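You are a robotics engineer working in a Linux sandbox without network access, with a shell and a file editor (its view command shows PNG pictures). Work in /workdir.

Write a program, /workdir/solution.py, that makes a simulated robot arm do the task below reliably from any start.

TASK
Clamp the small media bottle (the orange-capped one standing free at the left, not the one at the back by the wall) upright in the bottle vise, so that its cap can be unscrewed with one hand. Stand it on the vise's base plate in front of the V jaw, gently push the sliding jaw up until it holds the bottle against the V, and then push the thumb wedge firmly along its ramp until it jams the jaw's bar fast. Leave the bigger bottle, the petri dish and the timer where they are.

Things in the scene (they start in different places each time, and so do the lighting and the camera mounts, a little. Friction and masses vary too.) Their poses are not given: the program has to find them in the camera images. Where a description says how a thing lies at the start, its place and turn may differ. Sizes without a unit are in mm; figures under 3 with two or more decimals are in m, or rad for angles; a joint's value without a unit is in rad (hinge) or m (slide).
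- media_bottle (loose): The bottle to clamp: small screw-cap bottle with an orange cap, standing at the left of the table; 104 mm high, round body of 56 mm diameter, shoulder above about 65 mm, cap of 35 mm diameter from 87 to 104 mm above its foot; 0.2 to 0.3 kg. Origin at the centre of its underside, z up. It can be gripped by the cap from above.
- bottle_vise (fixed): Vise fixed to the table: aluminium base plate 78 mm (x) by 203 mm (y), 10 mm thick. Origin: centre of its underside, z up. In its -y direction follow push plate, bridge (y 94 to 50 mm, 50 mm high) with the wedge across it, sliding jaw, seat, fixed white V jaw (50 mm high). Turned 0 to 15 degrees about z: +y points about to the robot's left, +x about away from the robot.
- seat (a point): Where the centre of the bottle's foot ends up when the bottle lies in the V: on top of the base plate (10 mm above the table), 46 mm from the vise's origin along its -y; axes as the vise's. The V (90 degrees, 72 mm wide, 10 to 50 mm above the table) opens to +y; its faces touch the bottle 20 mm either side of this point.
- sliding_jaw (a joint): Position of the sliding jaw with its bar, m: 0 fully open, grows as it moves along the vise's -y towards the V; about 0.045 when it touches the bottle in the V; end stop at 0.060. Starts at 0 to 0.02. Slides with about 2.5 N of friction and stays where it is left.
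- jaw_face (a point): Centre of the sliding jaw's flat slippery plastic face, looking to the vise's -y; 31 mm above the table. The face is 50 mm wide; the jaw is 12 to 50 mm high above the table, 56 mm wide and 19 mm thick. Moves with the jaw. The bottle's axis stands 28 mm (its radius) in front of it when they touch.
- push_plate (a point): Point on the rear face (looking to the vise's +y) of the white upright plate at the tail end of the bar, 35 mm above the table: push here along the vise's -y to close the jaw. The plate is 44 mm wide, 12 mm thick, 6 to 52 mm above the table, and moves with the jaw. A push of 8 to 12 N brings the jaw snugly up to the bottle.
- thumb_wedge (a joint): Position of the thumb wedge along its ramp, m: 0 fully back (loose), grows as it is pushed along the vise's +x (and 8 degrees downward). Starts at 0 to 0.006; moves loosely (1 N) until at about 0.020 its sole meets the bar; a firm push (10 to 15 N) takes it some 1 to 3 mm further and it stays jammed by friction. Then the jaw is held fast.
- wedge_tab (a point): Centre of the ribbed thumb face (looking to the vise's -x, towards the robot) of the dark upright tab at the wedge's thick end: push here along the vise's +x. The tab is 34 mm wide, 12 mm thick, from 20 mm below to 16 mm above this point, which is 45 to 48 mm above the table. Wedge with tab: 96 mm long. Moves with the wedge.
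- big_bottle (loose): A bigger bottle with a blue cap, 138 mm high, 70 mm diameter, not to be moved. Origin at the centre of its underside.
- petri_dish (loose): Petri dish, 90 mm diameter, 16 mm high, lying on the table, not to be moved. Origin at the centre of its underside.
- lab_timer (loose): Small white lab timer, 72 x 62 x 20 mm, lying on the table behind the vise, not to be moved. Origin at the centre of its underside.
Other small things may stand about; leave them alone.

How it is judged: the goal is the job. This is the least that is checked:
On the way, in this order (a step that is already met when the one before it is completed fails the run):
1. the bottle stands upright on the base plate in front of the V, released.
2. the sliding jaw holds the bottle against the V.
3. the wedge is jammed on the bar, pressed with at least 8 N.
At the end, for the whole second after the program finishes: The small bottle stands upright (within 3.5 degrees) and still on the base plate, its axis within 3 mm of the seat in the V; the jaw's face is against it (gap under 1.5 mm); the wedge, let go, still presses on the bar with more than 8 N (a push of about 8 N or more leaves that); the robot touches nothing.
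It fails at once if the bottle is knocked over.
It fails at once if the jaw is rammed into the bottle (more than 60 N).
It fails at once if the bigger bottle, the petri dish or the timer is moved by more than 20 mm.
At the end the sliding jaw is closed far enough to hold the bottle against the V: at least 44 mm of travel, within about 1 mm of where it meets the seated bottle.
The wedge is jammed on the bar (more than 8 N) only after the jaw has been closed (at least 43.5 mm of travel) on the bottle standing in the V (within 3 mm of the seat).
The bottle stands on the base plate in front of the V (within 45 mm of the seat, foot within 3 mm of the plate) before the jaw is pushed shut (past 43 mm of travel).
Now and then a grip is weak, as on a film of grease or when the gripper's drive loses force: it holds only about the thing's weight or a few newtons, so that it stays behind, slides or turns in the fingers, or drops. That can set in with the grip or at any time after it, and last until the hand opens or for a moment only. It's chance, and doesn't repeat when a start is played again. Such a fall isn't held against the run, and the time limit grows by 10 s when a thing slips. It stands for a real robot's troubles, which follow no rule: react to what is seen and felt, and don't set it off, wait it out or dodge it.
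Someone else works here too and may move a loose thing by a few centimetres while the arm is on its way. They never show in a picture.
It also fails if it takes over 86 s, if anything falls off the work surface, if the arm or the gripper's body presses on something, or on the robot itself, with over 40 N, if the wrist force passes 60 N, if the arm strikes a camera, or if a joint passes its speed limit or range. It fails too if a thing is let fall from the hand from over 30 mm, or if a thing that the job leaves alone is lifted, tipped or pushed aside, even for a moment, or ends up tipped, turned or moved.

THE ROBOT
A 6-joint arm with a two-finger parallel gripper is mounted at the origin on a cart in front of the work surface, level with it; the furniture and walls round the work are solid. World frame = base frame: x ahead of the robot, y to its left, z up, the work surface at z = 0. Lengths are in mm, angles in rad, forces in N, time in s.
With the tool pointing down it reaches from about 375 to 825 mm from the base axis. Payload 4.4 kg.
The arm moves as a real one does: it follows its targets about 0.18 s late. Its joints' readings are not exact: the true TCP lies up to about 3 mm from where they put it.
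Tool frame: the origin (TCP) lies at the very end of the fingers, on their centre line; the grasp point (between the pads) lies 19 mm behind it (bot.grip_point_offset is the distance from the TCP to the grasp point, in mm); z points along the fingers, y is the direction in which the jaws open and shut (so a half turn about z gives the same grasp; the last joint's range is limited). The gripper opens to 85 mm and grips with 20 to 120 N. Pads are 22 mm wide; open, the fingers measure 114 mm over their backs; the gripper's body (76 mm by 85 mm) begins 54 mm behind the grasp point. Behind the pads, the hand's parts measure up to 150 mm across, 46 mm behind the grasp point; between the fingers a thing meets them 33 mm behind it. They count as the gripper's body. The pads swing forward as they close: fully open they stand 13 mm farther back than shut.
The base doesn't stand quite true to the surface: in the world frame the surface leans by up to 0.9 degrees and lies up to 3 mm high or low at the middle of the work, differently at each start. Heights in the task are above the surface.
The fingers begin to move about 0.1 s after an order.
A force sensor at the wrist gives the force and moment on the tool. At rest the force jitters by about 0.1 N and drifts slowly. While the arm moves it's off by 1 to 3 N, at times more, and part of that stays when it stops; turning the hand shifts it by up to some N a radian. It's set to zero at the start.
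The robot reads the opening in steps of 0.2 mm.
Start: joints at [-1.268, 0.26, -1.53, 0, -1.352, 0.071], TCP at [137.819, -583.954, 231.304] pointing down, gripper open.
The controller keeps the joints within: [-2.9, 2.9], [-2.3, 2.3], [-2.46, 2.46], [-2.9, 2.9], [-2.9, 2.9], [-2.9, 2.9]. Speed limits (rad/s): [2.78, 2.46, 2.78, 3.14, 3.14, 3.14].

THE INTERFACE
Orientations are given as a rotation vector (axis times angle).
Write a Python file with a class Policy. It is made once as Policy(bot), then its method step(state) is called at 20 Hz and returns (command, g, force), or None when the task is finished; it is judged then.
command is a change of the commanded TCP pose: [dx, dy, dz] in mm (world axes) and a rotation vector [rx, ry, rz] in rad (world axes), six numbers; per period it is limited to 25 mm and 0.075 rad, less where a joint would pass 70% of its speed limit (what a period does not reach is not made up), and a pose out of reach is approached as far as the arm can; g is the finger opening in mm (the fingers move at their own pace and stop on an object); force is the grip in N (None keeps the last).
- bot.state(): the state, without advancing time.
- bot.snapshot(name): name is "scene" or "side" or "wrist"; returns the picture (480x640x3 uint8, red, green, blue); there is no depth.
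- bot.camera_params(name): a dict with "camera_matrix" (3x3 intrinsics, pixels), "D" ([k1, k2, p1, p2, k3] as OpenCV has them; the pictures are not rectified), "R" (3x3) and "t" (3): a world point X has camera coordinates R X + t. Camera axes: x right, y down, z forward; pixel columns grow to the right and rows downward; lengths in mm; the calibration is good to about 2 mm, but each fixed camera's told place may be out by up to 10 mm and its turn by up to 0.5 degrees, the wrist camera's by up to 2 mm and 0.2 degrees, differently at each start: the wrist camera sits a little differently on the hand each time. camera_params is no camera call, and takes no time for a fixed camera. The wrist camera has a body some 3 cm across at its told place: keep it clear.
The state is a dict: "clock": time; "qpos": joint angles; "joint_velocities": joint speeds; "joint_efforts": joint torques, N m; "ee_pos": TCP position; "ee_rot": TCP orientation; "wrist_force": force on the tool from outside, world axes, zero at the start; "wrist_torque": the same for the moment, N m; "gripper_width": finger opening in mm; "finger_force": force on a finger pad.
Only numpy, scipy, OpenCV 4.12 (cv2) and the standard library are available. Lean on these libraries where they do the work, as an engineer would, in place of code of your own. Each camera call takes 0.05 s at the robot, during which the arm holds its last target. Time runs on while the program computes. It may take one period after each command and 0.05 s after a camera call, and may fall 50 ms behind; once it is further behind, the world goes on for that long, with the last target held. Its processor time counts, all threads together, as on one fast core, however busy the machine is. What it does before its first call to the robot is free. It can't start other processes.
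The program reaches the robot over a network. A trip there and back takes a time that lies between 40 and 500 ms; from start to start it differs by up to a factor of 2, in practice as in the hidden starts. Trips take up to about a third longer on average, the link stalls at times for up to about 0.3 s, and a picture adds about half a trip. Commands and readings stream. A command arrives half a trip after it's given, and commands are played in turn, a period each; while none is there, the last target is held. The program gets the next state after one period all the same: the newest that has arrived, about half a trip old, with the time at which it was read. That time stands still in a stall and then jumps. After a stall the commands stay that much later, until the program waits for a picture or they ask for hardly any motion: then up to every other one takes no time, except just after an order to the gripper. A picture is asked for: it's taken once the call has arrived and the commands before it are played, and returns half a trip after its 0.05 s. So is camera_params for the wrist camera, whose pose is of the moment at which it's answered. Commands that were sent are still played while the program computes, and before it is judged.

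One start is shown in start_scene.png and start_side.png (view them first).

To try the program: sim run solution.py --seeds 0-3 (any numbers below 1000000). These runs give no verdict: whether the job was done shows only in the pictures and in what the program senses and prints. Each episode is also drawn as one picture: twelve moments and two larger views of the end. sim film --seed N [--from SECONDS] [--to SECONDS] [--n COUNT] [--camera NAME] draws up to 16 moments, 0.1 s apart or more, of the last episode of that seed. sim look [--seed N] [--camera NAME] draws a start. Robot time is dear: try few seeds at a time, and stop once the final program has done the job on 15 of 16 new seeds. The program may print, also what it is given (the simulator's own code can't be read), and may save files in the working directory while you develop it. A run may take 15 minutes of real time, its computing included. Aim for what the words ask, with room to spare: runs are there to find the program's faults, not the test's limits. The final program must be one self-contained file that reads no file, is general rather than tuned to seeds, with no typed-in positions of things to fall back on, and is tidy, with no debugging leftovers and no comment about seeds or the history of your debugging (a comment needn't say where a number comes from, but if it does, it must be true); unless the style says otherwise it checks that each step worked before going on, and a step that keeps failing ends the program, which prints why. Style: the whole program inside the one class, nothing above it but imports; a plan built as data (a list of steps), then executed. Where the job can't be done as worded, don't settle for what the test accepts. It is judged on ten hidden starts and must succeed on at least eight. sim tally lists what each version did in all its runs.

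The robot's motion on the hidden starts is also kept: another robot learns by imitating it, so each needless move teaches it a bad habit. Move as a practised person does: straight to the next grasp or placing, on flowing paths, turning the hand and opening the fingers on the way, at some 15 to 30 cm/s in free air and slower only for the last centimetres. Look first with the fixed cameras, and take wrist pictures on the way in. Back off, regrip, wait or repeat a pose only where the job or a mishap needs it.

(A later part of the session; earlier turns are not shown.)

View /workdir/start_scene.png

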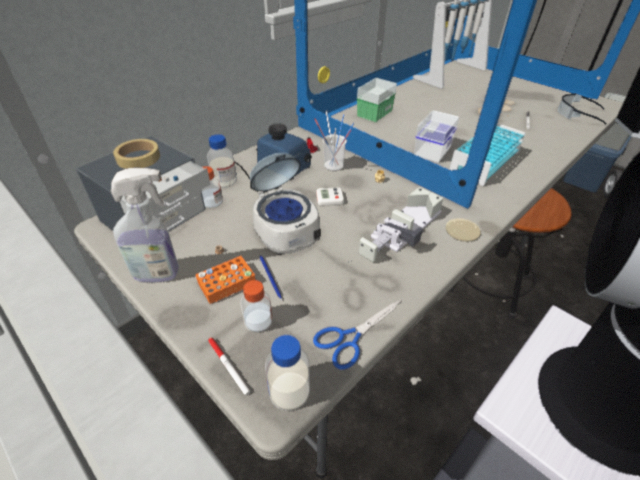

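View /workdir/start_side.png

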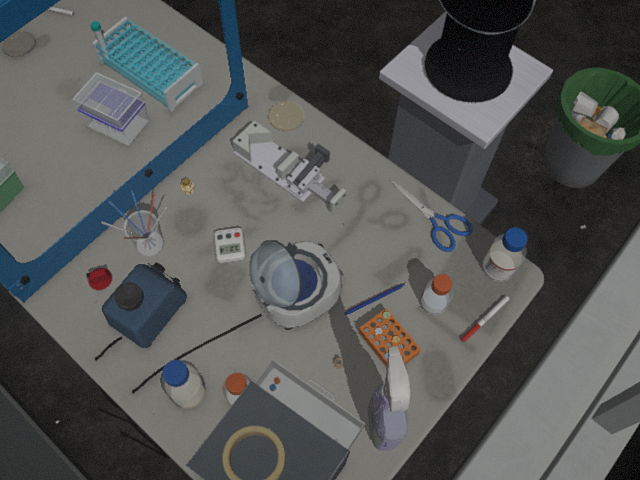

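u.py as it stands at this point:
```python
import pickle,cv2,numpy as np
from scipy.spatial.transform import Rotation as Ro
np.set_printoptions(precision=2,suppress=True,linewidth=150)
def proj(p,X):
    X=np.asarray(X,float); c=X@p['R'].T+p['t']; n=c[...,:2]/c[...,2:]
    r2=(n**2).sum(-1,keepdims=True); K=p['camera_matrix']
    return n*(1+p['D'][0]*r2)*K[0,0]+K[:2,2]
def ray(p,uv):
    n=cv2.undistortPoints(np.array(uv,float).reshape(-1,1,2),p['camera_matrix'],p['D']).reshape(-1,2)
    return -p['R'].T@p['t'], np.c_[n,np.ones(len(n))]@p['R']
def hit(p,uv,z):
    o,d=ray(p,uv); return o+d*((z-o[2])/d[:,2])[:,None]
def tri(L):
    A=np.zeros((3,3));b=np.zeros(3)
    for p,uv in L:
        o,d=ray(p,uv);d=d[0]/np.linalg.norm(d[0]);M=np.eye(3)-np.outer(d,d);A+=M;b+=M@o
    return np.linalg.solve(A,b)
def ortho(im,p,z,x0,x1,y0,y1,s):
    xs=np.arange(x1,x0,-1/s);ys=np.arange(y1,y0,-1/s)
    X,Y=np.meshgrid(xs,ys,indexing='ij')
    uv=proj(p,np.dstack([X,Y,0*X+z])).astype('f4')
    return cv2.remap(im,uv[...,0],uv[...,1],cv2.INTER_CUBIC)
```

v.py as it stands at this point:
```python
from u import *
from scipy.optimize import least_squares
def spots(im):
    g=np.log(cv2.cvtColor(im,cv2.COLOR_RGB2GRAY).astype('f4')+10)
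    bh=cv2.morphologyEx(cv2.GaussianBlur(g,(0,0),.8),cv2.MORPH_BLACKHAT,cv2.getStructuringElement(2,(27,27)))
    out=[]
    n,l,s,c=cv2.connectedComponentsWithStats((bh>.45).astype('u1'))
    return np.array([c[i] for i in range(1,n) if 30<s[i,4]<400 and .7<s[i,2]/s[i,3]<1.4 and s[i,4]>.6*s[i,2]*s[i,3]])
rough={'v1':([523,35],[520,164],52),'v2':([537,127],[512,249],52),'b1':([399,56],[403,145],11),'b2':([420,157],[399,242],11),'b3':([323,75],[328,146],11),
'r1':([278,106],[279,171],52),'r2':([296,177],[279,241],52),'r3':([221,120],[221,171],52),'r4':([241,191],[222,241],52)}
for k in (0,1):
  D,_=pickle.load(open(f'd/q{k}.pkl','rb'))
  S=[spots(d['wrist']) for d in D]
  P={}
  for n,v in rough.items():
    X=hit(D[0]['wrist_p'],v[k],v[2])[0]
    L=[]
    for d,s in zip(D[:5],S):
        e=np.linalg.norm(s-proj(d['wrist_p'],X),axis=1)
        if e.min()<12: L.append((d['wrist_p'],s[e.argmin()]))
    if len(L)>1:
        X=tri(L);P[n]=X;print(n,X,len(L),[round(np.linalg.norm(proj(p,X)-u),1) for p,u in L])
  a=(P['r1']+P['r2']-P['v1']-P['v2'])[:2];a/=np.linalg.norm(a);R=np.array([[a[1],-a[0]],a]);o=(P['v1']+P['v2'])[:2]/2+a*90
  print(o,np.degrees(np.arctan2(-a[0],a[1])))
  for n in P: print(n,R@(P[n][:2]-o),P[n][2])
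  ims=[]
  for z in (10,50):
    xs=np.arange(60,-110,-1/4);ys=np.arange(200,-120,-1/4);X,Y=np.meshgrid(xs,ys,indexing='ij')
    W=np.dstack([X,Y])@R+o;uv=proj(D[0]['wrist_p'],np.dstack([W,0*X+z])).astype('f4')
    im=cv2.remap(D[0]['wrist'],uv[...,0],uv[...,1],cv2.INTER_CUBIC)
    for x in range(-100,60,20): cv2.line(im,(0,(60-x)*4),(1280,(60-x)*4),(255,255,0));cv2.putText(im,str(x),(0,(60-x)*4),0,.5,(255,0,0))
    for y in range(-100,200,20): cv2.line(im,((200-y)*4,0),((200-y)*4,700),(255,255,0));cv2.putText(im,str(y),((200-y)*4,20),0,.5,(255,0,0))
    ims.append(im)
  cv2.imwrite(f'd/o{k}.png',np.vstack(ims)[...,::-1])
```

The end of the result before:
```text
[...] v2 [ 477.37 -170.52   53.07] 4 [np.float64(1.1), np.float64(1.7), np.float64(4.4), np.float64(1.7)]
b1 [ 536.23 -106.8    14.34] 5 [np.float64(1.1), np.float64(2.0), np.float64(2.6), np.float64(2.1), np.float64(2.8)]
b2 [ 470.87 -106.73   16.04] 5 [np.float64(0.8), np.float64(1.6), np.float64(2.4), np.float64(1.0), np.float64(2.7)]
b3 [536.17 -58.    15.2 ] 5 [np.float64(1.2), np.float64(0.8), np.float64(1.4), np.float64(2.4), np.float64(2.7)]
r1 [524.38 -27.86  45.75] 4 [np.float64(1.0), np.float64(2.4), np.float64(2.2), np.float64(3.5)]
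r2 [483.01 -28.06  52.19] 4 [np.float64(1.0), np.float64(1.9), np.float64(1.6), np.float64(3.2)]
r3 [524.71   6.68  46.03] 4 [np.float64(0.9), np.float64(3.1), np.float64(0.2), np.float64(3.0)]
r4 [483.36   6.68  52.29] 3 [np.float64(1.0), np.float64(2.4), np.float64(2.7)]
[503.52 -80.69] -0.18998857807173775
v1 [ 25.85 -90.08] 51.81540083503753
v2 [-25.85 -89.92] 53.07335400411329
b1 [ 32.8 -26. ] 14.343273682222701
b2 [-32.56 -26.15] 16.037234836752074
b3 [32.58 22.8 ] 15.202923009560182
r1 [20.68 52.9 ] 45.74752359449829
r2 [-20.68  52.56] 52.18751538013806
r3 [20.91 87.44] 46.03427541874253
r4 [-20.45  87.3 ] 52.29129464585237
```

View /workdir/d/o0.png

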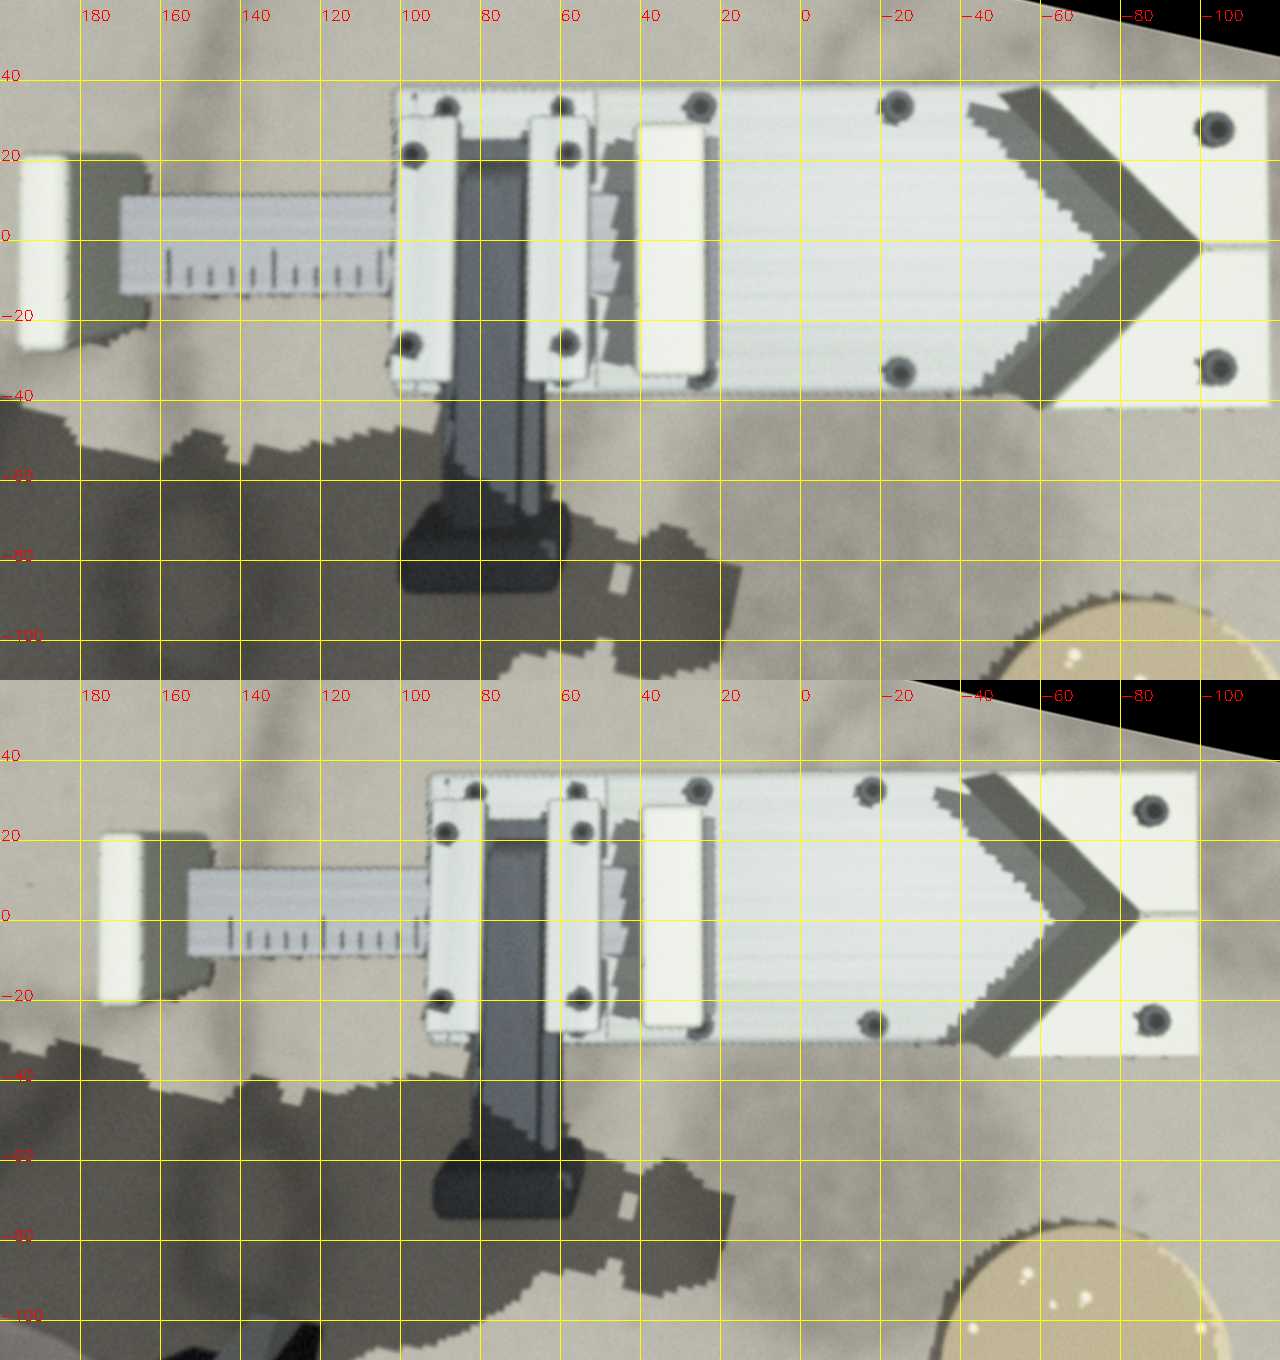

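```bash
cd /workdir; cat > ba.py <<'E'
from u import *
from scipy.optimize import least_squares
def spots(im):
    g=np.log(cv2.cvtColor(im,cv2.COLOR_RGB2GRAY).astype('f4')+10)
    r=cv2.GaussianBlur(g,(0,0),4.5)-cv2.GaussianBlur(g,(0,0),2.)
    m=(r==cv2.dilate(r,np.ones((9,9))))&(r>.2); m[:3]=m[-3:]=0;m[:,:3]=m[:,-3:]=0
    y,x=np.nonzero(m)
    f=lambda a,b,c:.5*(a-c)/(a-2*b+c)
    return np.c_[x+f(r[y,x-1],r[y,x],r[y,x+1]),y+f(r[y-1,x],r[y,x],r[y+1,x])]
def model(m):
    return np.array([[m[0],-90,m[1]],[-m[0],-90,m[1]],[m[2],m[3],m[4]],[-m[2],m[3],m[4]],[m[2],m[5],m[4]],[-m[2],m[5],m[4]],
      [m[6],m[7],m[8]],[-m[6],m[7],m[9]],[m[6],m[10],m[8]],[-m[6],m[10],m[9]],[m[11],m[12],m[13]],[m[11],m[14],m[13]]])
DD=[pickle.load(open(f'd/q{k}.pkl','rb'))[0][:5] for k in (0,1)]
SS=[[spots(d['wrist']) for d in D] for D in DD]
x0=np.r_[26,51,33,-25,12,24,21,54,46,52,88.5,32,59,15,87, 554.2,-86.6,0,0,0,.242,np.zeros(6),503.5,-80.7,0,0,0,0,np.zeros(6)]
def cam(p,h):
    q=dict(p);R=Ro.from_rotvec(h[3:]).as_matrix();q['R']=R@p['R'];q['t']=R@p['t']+h[:3];return q
def W(x,k,X):
    v=x[15+12*k:]; return Ro.from_rotvec(v[3:6]).apply(X)+v[:3]
x=x0
for th in (9,5,3,2):
    M=[]
    for k in (0,1):
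        for i,d in enumerate(DD[k]):
            u=proj(cam(d['wrist_p'],x[21+12*k:27+12*k]),W(x,k,model(x)))
            e=np.linalg.norm(u[:,None]-SS[k][i],axis=2);ok=e.min(1)<th
            M.append((k,i,ok,SS[k][i][e.argmin(1)][ok]))
    def res(x):
        r=[(proj(cam(DD[k][i]['wrist_p'],x[21+12*k:27+12*k]),W(x,k,model(x)))[ok]-s).ravel()/.5 for k,i,ok,s in M]
        for k in (0,1):
            v=x[15+12*k:27+12*k]; r.append(np.r_[v[2]/3,v[3:5]/.01,v[6:9]/1.5,v[9:]/.003])
        r.append([(x[1]-52)/1])
        return np.concatenate(r)
    s=least_squares(res,x,loss='soft_l1',x_scale='jac');x=s.x;print(sum(m[2].sum() for m in M),np.std(s.fun)*.5)
print(model(x));np.set_printoptions(precision=4);print(x[15:].reshape(2,12))
for k in (0,1):
  ims=[]
  for z,i in ((10,0),(50,0),(50,1)):
    xs=np.arange(50,-90,-1/5);ys=np.arange(190,-120,-1/5);X,Y=np.meshgrid(xs,ys,indexing='ij')
    P=W(x,k,np.dstack([X,Y,0*X+z]).reshape(-1,3)).reshape(*X.shape,3);uv=proj(cam(DD[k][i]['wrist_p'],x[21+12*k:27+12*k]),P).astype('f4')
    im=cv2.remap(DD[k][i]['wrist'],uv[...,0],uv[...,1],cv2.INTER_CUBIC)
    for a in range(-80,60,20): cv2.line(im,(0,(50-a)*5),(1600,(50-a)*5),(255,255,0));cv2.putText(im,str(a),(0,(50-a)*5),0,.5,(255,0,0))
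    for y in range(-100,200,20): cv2.line(im,((190-y)*5,0),((190-y)*5,700),(255,255,0));cv2.putText(im,str(y),((190-y)*5,20),0,.5,(255,0,0))
    ims.append(im)
  cv2.imwrite(f'd/o{k}.png',np.vstack(ims[:2] if k==0 else ims[::2])[...,::-1])
E
python3 ba.py
```

View /workdir/d/o0.png

View /workdir/d/o1.png

```text
95 1.6528950999563394
96 1.0968964028185524
87 0.7981658773449142
82 0.7085398562535384
[[ 26.12 -90.    52.29]
 [-26.12 -90.    52.29]
 [ 32.91 -26.47  14.42]
 [-32.91 -26.47  14.42]
 [ 32.91  22.17  14.42]
 [-32.91  22.17  14.42]
 [ 20.94  52.74  43.98]
 [-20.94  52.74  49.5 ]
 [ 20.94  87.32  43.98]
 [-20.94  87.32  49.5 ]
 [ 32.52  56.1   20.04]
 [ 32.52  84.18  20.04]]
[[553.7826 -86.0668   0.7463   0.0029   0.0218   0.2372  -0.2046  -0.0992  -0.1357  -0.0012  -0.0034  -0.0068]
 [502.6864 -80.0393   2.2188   0.0066   0.0068  -0.0124   3.7142   1.2773  -0.1248   0.004   -0.0106  -0.0153]]
```

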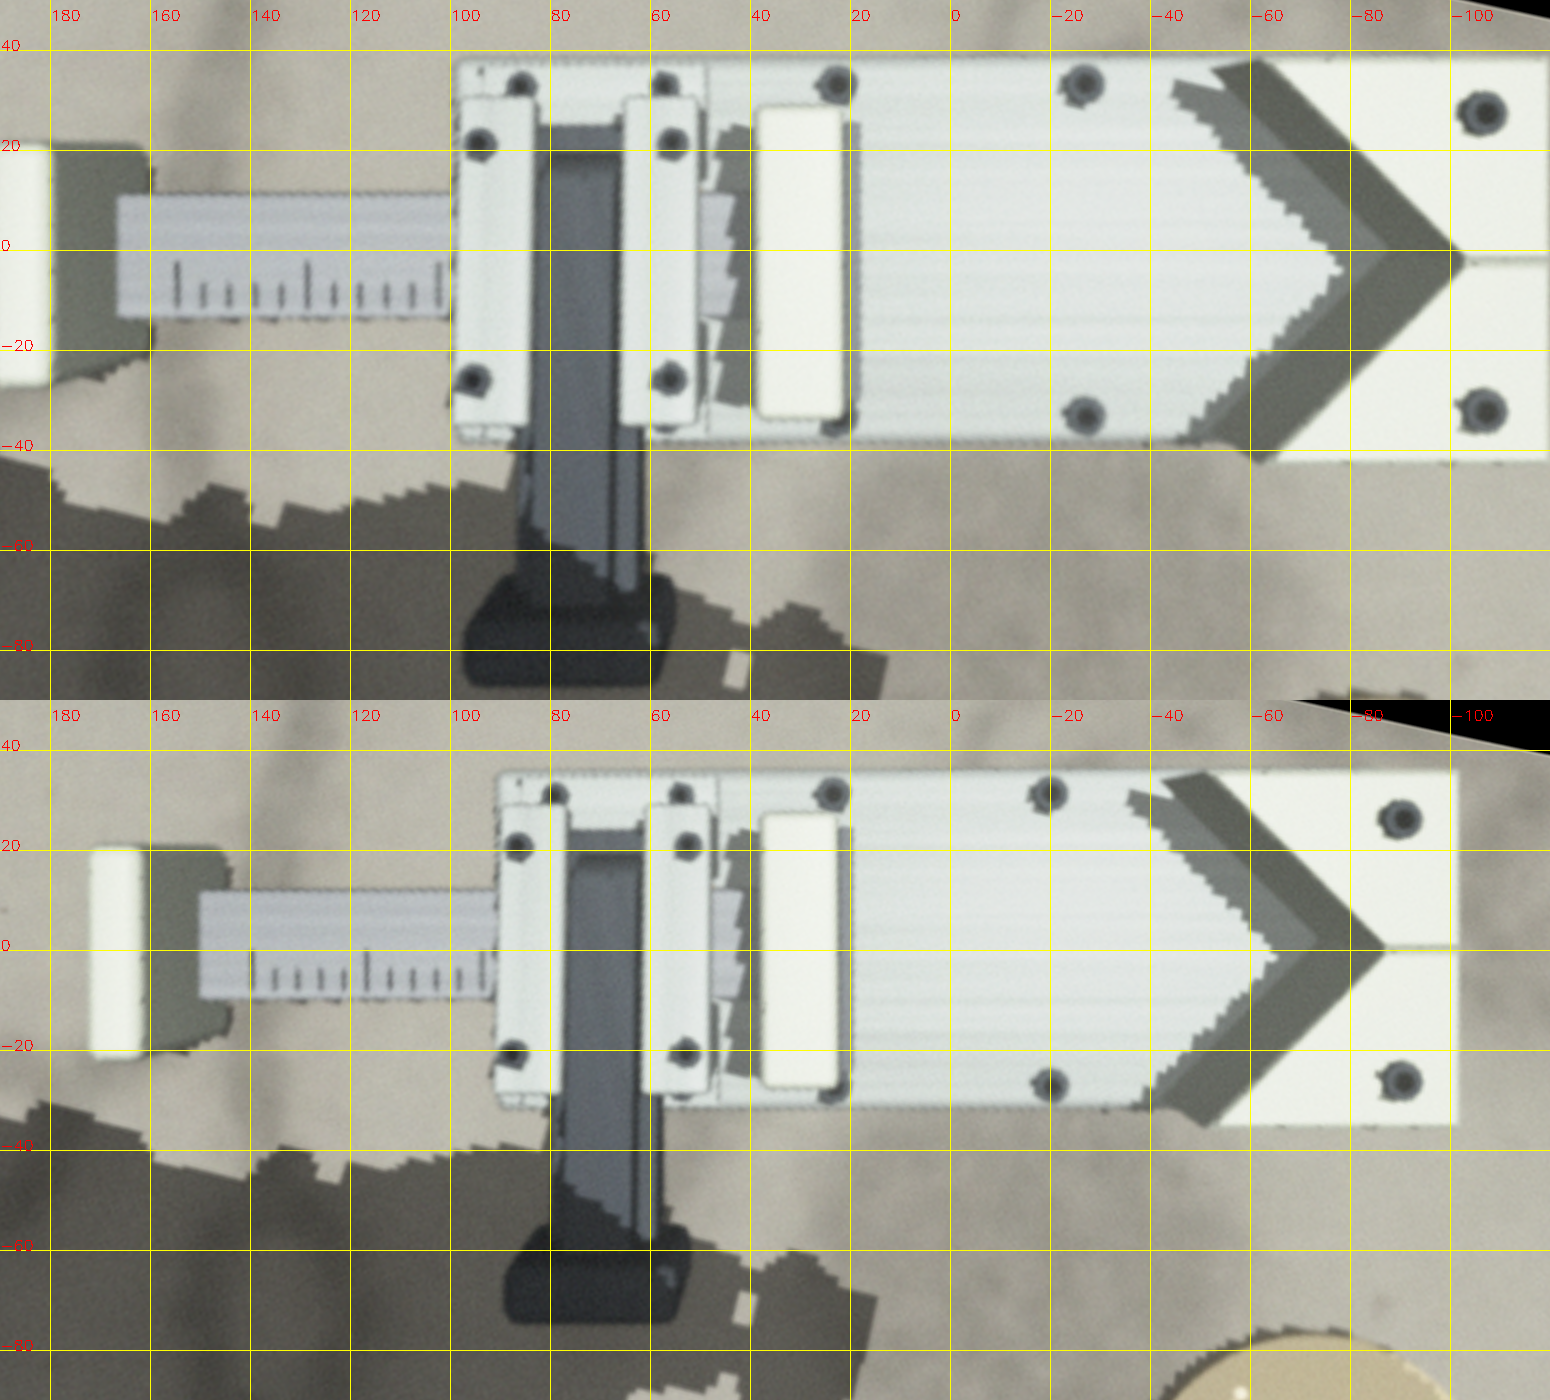

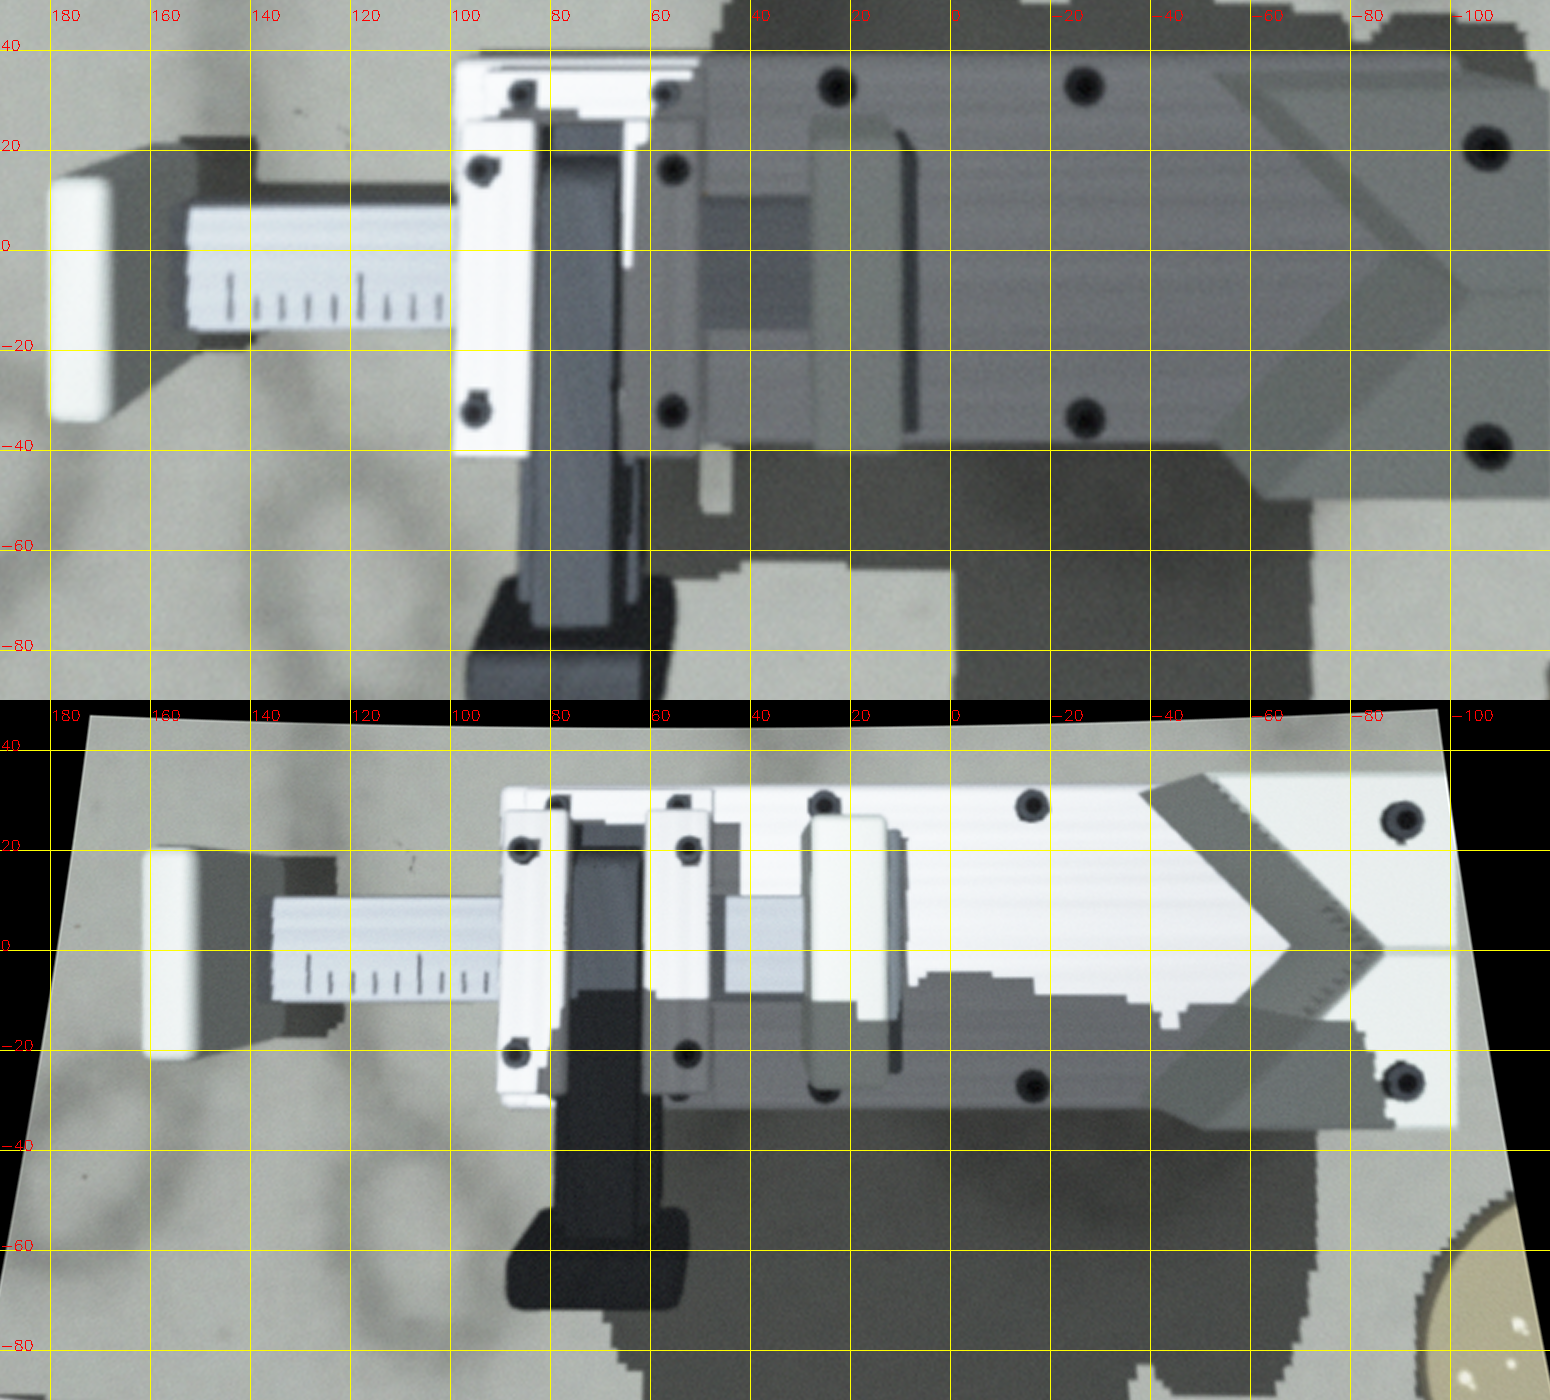

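```bash
cd /workdir; cat > v.py <<'E'
from u import *
D,L=pickle.load(open(f'd/q1.pkl','rb'))
for s in L[:150:3]: print(round(s['clock'],2),s['ee_pos'],s['wrist_force'],s['wrist_torque'],np.abs(s['joint_velocities']).max().round(3))
P=[pickle.load(open(f'd/p{i}.pkl','rb')) for i in range(12)]
a=cv2.resize(P[1]['scene'][350:430,250:330],None,fx=8,fy=8,interpolation=cv2.INTER_CUBIC)
b=cv2.resize(D[5]['wrist'][80:240,90:250],None,fx=4,fy=4,interpolation=cv2.INTER_CUBIC)
c=cv2.resize(P[1]['side'][215:295,460:540],None,fx=8,fy=8,interpolation=cv2.INTER_CUBIC)
cv2.imwrite('d/o.png',np.hstack([a,b,c])[...,::-1])
h=lambda im:cv2.cvtColor(im,cv2.COLOR_RGB2HSV)
print(h(D[5]['wrist'])[150,150],h(D[5]['wrist'])[195,170],h(D[5]['wrist'])[200,625],h(D[5]['wrist'])[92,480],h(D[5]['wrist'])[290,600])
for p in P:
    m=cv2.inRange(h(p['side']),(3,120,50),(20,255,255));n,l,s,c=cv2.connectedComponentsWithStats(m)
    print([(c[i].round(),s[i,4].item(),np.median(h(p['side'])[l==i],axis=0)) for i in range(1,n) if s[i,4]>100])
E
python3 v.py
```

View /workdir/d/o.png

```text
0.0 [ 137.75 -583.66  230.75] [0. 0. 0.] [-0. -0.  0.] 0.002
0.04 [ 137.76 -583.65  230.75] [ 0.19 -0.17  0.01] [-0.01  0.    0.  ] 0.001
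0.19 [ 137.75 -583.64  230.75] [ 0.08  0.02 -0.  ] [ 0.   -0.01 -0.01] 0.001
0.33 [ 137.76 -583.62  230.72] [-0.05  0.04 -0.25] [ 0.   -0.01 -0.01] 0.007
0.48 [ 139.3 -577.8  229.8] [-0.06 -0.78 -0.31] [-0.04  0.02  0.  ] 0.194
0.63 [ 145.34 -562.81  229.29] [-0.71  0.43 -0.75] [-0.01  0.01  0.02] 0.317
0.79 [ 154.75 -541.84  231.94] [-0.97  0.43 -0.54] [-0.02  0.03 -0.  ] 0.371
0.93 [ 164.45 -519.1   232.9 ] [-0.72 -0.6  -1.37] [-0.04  0.01 -0.  ] 0.406
1.09 [ 177.37 -488.66  232.31] [-0.9  -0.16 -0.08] [-0.02  0.03  0.  ] 0.458
1.24 [ 191.99 -455.21  231.96] [-1.72  0.74 -0.28] [-0.01  0.03  0.02] 0.472
1.39 [ 209.15 -419.75  232.  ] [-1.02  1.17 -0.72] [-0.    0.05  0.  ] 0.495
1.54 [ 229.   -383.47  231.63] [-1.76  1.09 -0.22] [-0.    0.08  0.  ] 0.582
1.69 [ 251.15 -346.36  230.77] [-1.57 -0.55 -0.85] [ 0.02  0.07 -0.01] 0.659
1.83 [ 273.15 -310.62  229.46] [-1.86  0.43 -0.14] [0.01 0.06 0.01] 0.711
1.99 [ 299.86 -272.22  227.44] [-1.83  0.52 -0.02] [ 0.01  0.1  -0.  ] 0.728
2.14 [ 325.36 -237.3   225.54] [-3.3   0.88  0.39] [0.01 0.09 0.02] 0.701
2.29 [ 348.96 -203.99  220.23] [-2.3   0.55  0.24] [-0.    0.13  0.  ] 0.638
2.45 [ 376.85 -173.77  215.48] [-3.63  0.5  -0.55] [-0.02  0.13  0.01] 0.549
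2.6 [ 403.76 -148.6   212.16] [-4.2  -1.95 -0.42] [-0.04  0.12  0.02] 0.461
2.74 [ 426.83 -127.42  208.85] [-3.5   0.16 -1.78] [-0.04  0.13  0.04] 0.376
2.89 [ 448.7  -108.06  205.92] [-4.15 -2.68  0.53] [-0.04  0.13  0.04] 0.307
3.04 [468.28 -92.45 203.99] [-4.55 -1.56  0.88] [-0.03  0.15  0.04] 0.287
3.17 [484.1  -82.13 202.83] [-4.61 -2.11 -0.61] [-0.06  0.16  0.04] 0.247
3.34 [495.31 -73.73 199.99] [-4.45 -2.66 -0.55] [-0.08  0.17  0.04] 0.116
4.88 [500.12 -70.08 200.69] [-5.09 -2.02 -0.26] [-0.08  0.18  0.04] 0.001
5.03 [500.12 -70.1  200.66] [-5.1  -2.02 -0.32] [-0.08  0.16  0.04] 0.001
5.17 [500.38 -70.1  200.65] [-5.42 -2.77 -0.41] [-0.09  0.18  0.02] 0.043
5.33 [501.59 -70.01 198.82] [-4.14 -2.26 -0.32] [-0.06  0.13  0.05] 0.132
5.47 [490.28 -68.26 186.03] [-4.65 -2.34  0.25] [-0.09  0.14  0.02] 0.359
5.62 [475.19 -66.04 171.25] [-5.22 -1.99 -0.13] [-0.09  0.17  0.03] 0.351
5.77 [463.42 -63.96 158.25] [-4.13 -2.75  0.11] [-0.07  0.17  0.03] 0.329
5.92 [451.12 -61.95 144.21] [-4.24 -2.96  0.37] [-0.11  0.19  0.03] 0.27
6.08 [441.64 -60.56 133.36] [-4.86 -1.49 -0.87] [-0.06  0.18  0.04] 0.118
6.83 [440.52 -60.3  130.91] [-4.72 -2.04 -0.08] [-0.06  0.16  0.04] 0.001
6.97 [440.51 -60.3  130.91] [-4.45 -2.11 -0.2 ] [-0.07  0.17  0.04] 0.001
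7.13 [440.35 -60.29 130.56] [-5.11 -2.    0.33] [-0.06  0.17  0.04] 0.04
7.28 [449.68 -60.97 130.69] [-5.28 -2.2  -0.51] [-0.07  0.22  0.04] 0.359
7.43 [474.88 -65.78 131.47] [-5.11 -1.6   0.  ] [-0.08  0.16  0.05] 0.506
7.58 [503.09 -72.21 128.81] [-3.83 -2.19 -1.02] [-0.09  0.18  0.02] 0.54
7.73 [532.3  -78.66 127.36] [-5.12 -1.2  -0.02] [-0.07  0.16  0.03] 0.525
7.88 [555.72 -83.98 126.54] [-4.32 -1.8   0.79] [-0.07  0.14  0.04] 0.388
8.64 [570.43 -90.29 131.15] [-4.89 -2.58 -0.27] [-0.06  0.16  0.04] 0.006
8.8 [570.42 -90.28 131.2 ] [-4.7  -2.32 -0.17] [-0.07  0.17  0.05] 0.001
8.95 [570.4  -90.3  131.22] [-5.16 -2.29 -0.21] [-0.09  0.16  0.03] 0.025
9.1 [570.23 -90.66 131.22] [-5.24 -2.42 -0.3 ] [-0.06  0.15  0.04] 0.245
9.25 [569.75 -92.05 131.51] [-4.83 -2.52 -0.  ] [-0.08  0.17  0.05] 0.519
9.41 [569.69 -94.8  134.1 ] [-5.52 -3.    0.7 ] [-0.11  0.18  0.03] 0.778
9.54 [569.79 -97.75 137.49] [-4.69 -3.38 -1.29] [-0.12  0.18  0.04] 0.912
9.7 [ 567.96 -101.71  140.36] [-4.72 -3.96 -0.47] [-0.17  0.18  0.06] 0.789
9.85 [ 565.09 -104.99  141.77] [-4.89 -4.33  0.47] [-0.15  0.17  0.06] 1.067
[ 10 191 242] [  8 193 111] [ 45   7 207] [  1 199 226] [108 203 227]
[(array([465., 264.]), 305, array([ 10., 181., 174.])), (array([387., 339.]), 1226, array([ 14., 185., 188.])), (array([242., 396.]), 322, array([ 10., 182., 163.]))]
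[(array([503., 241.]), 321, array([ 10., 181., 157.])), (array([388., 343.]), 1279, array([ 14., 185., 172.])), (array([240., 402.]), 344, array([ 10., 181., 145.]))]
[(array([384., 231.]), 280, array([ 10., 179., 172.])), (array([384., 328.]), 1252, array([ 14., 184., 186.])), (array([244., 392.]), 332, array([ 10., 180., 158.]))]
[(array([430., 275.]), 313, array([ 10., 182., 162.])), (array([379., 329.]), 1299, array([ 14., 185., 179.])), (array([232., 386.]), 334, array([ 10., 182., 152.]))]
[(array([445., 224.]), 290, array([ 10., 181., 182.])), (array([381., 326.]), 1211, array([ 17., 178., 180.])), (array([241., 394.]), 335, array([  9., 187., 149.]))]
[(array([473., 269.]), 290, array([ 10., 168., 159.])), (array([385., 341.]), 1094, array([ 16., 163., 160.])), (array([236., 389.]), 314, array([  8., 164., 130.]))]
[(array([425., 275.]), 310, array([ 10., 182., 168.])), (array([379., 329.]), 1171, array([ 16., 183., 168.])), (array([236., 391.]), 340, array([  9., 190., 136.]))]
[(array([395., 236.]), 232, array([  9., 152., 183.])), (array([386., 341.]), 1234, array([ 15., 162., 191.])), (array([238., 401.]), 352, array([ 10., 184., 160.]))]
[(array([449., 272.]), 274, array([  9., 159., 178.])), (array([389., 322.]), 992, array([ 16., 158., 179.])), (array([244., 381.]), 319, array([  9., 160., 148.]))]
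[(array([435., 288.]), 312, array([  9., 161., 181.])), (array([385., 327.]), 1134, array([ 14., 162., 186.])), (array([242., 388.]), 334, array([  8., 161., 155.]))]
[(array([429., 298.]), 306, array([  9., 157., 174.])), (array([376., 339.]), 1163, array([ 13., 162., 192.])), (array([227., 393.]), 295, array([  9., 142., 171.]))]
[(array([395., 221.]), 291, array([  9., 159., 160.])), (array([378., 334.]), 1055, array([ 12., 148., 152.])), (array([229., 395.]), 340, array([  9., 158., 150.]))]
```

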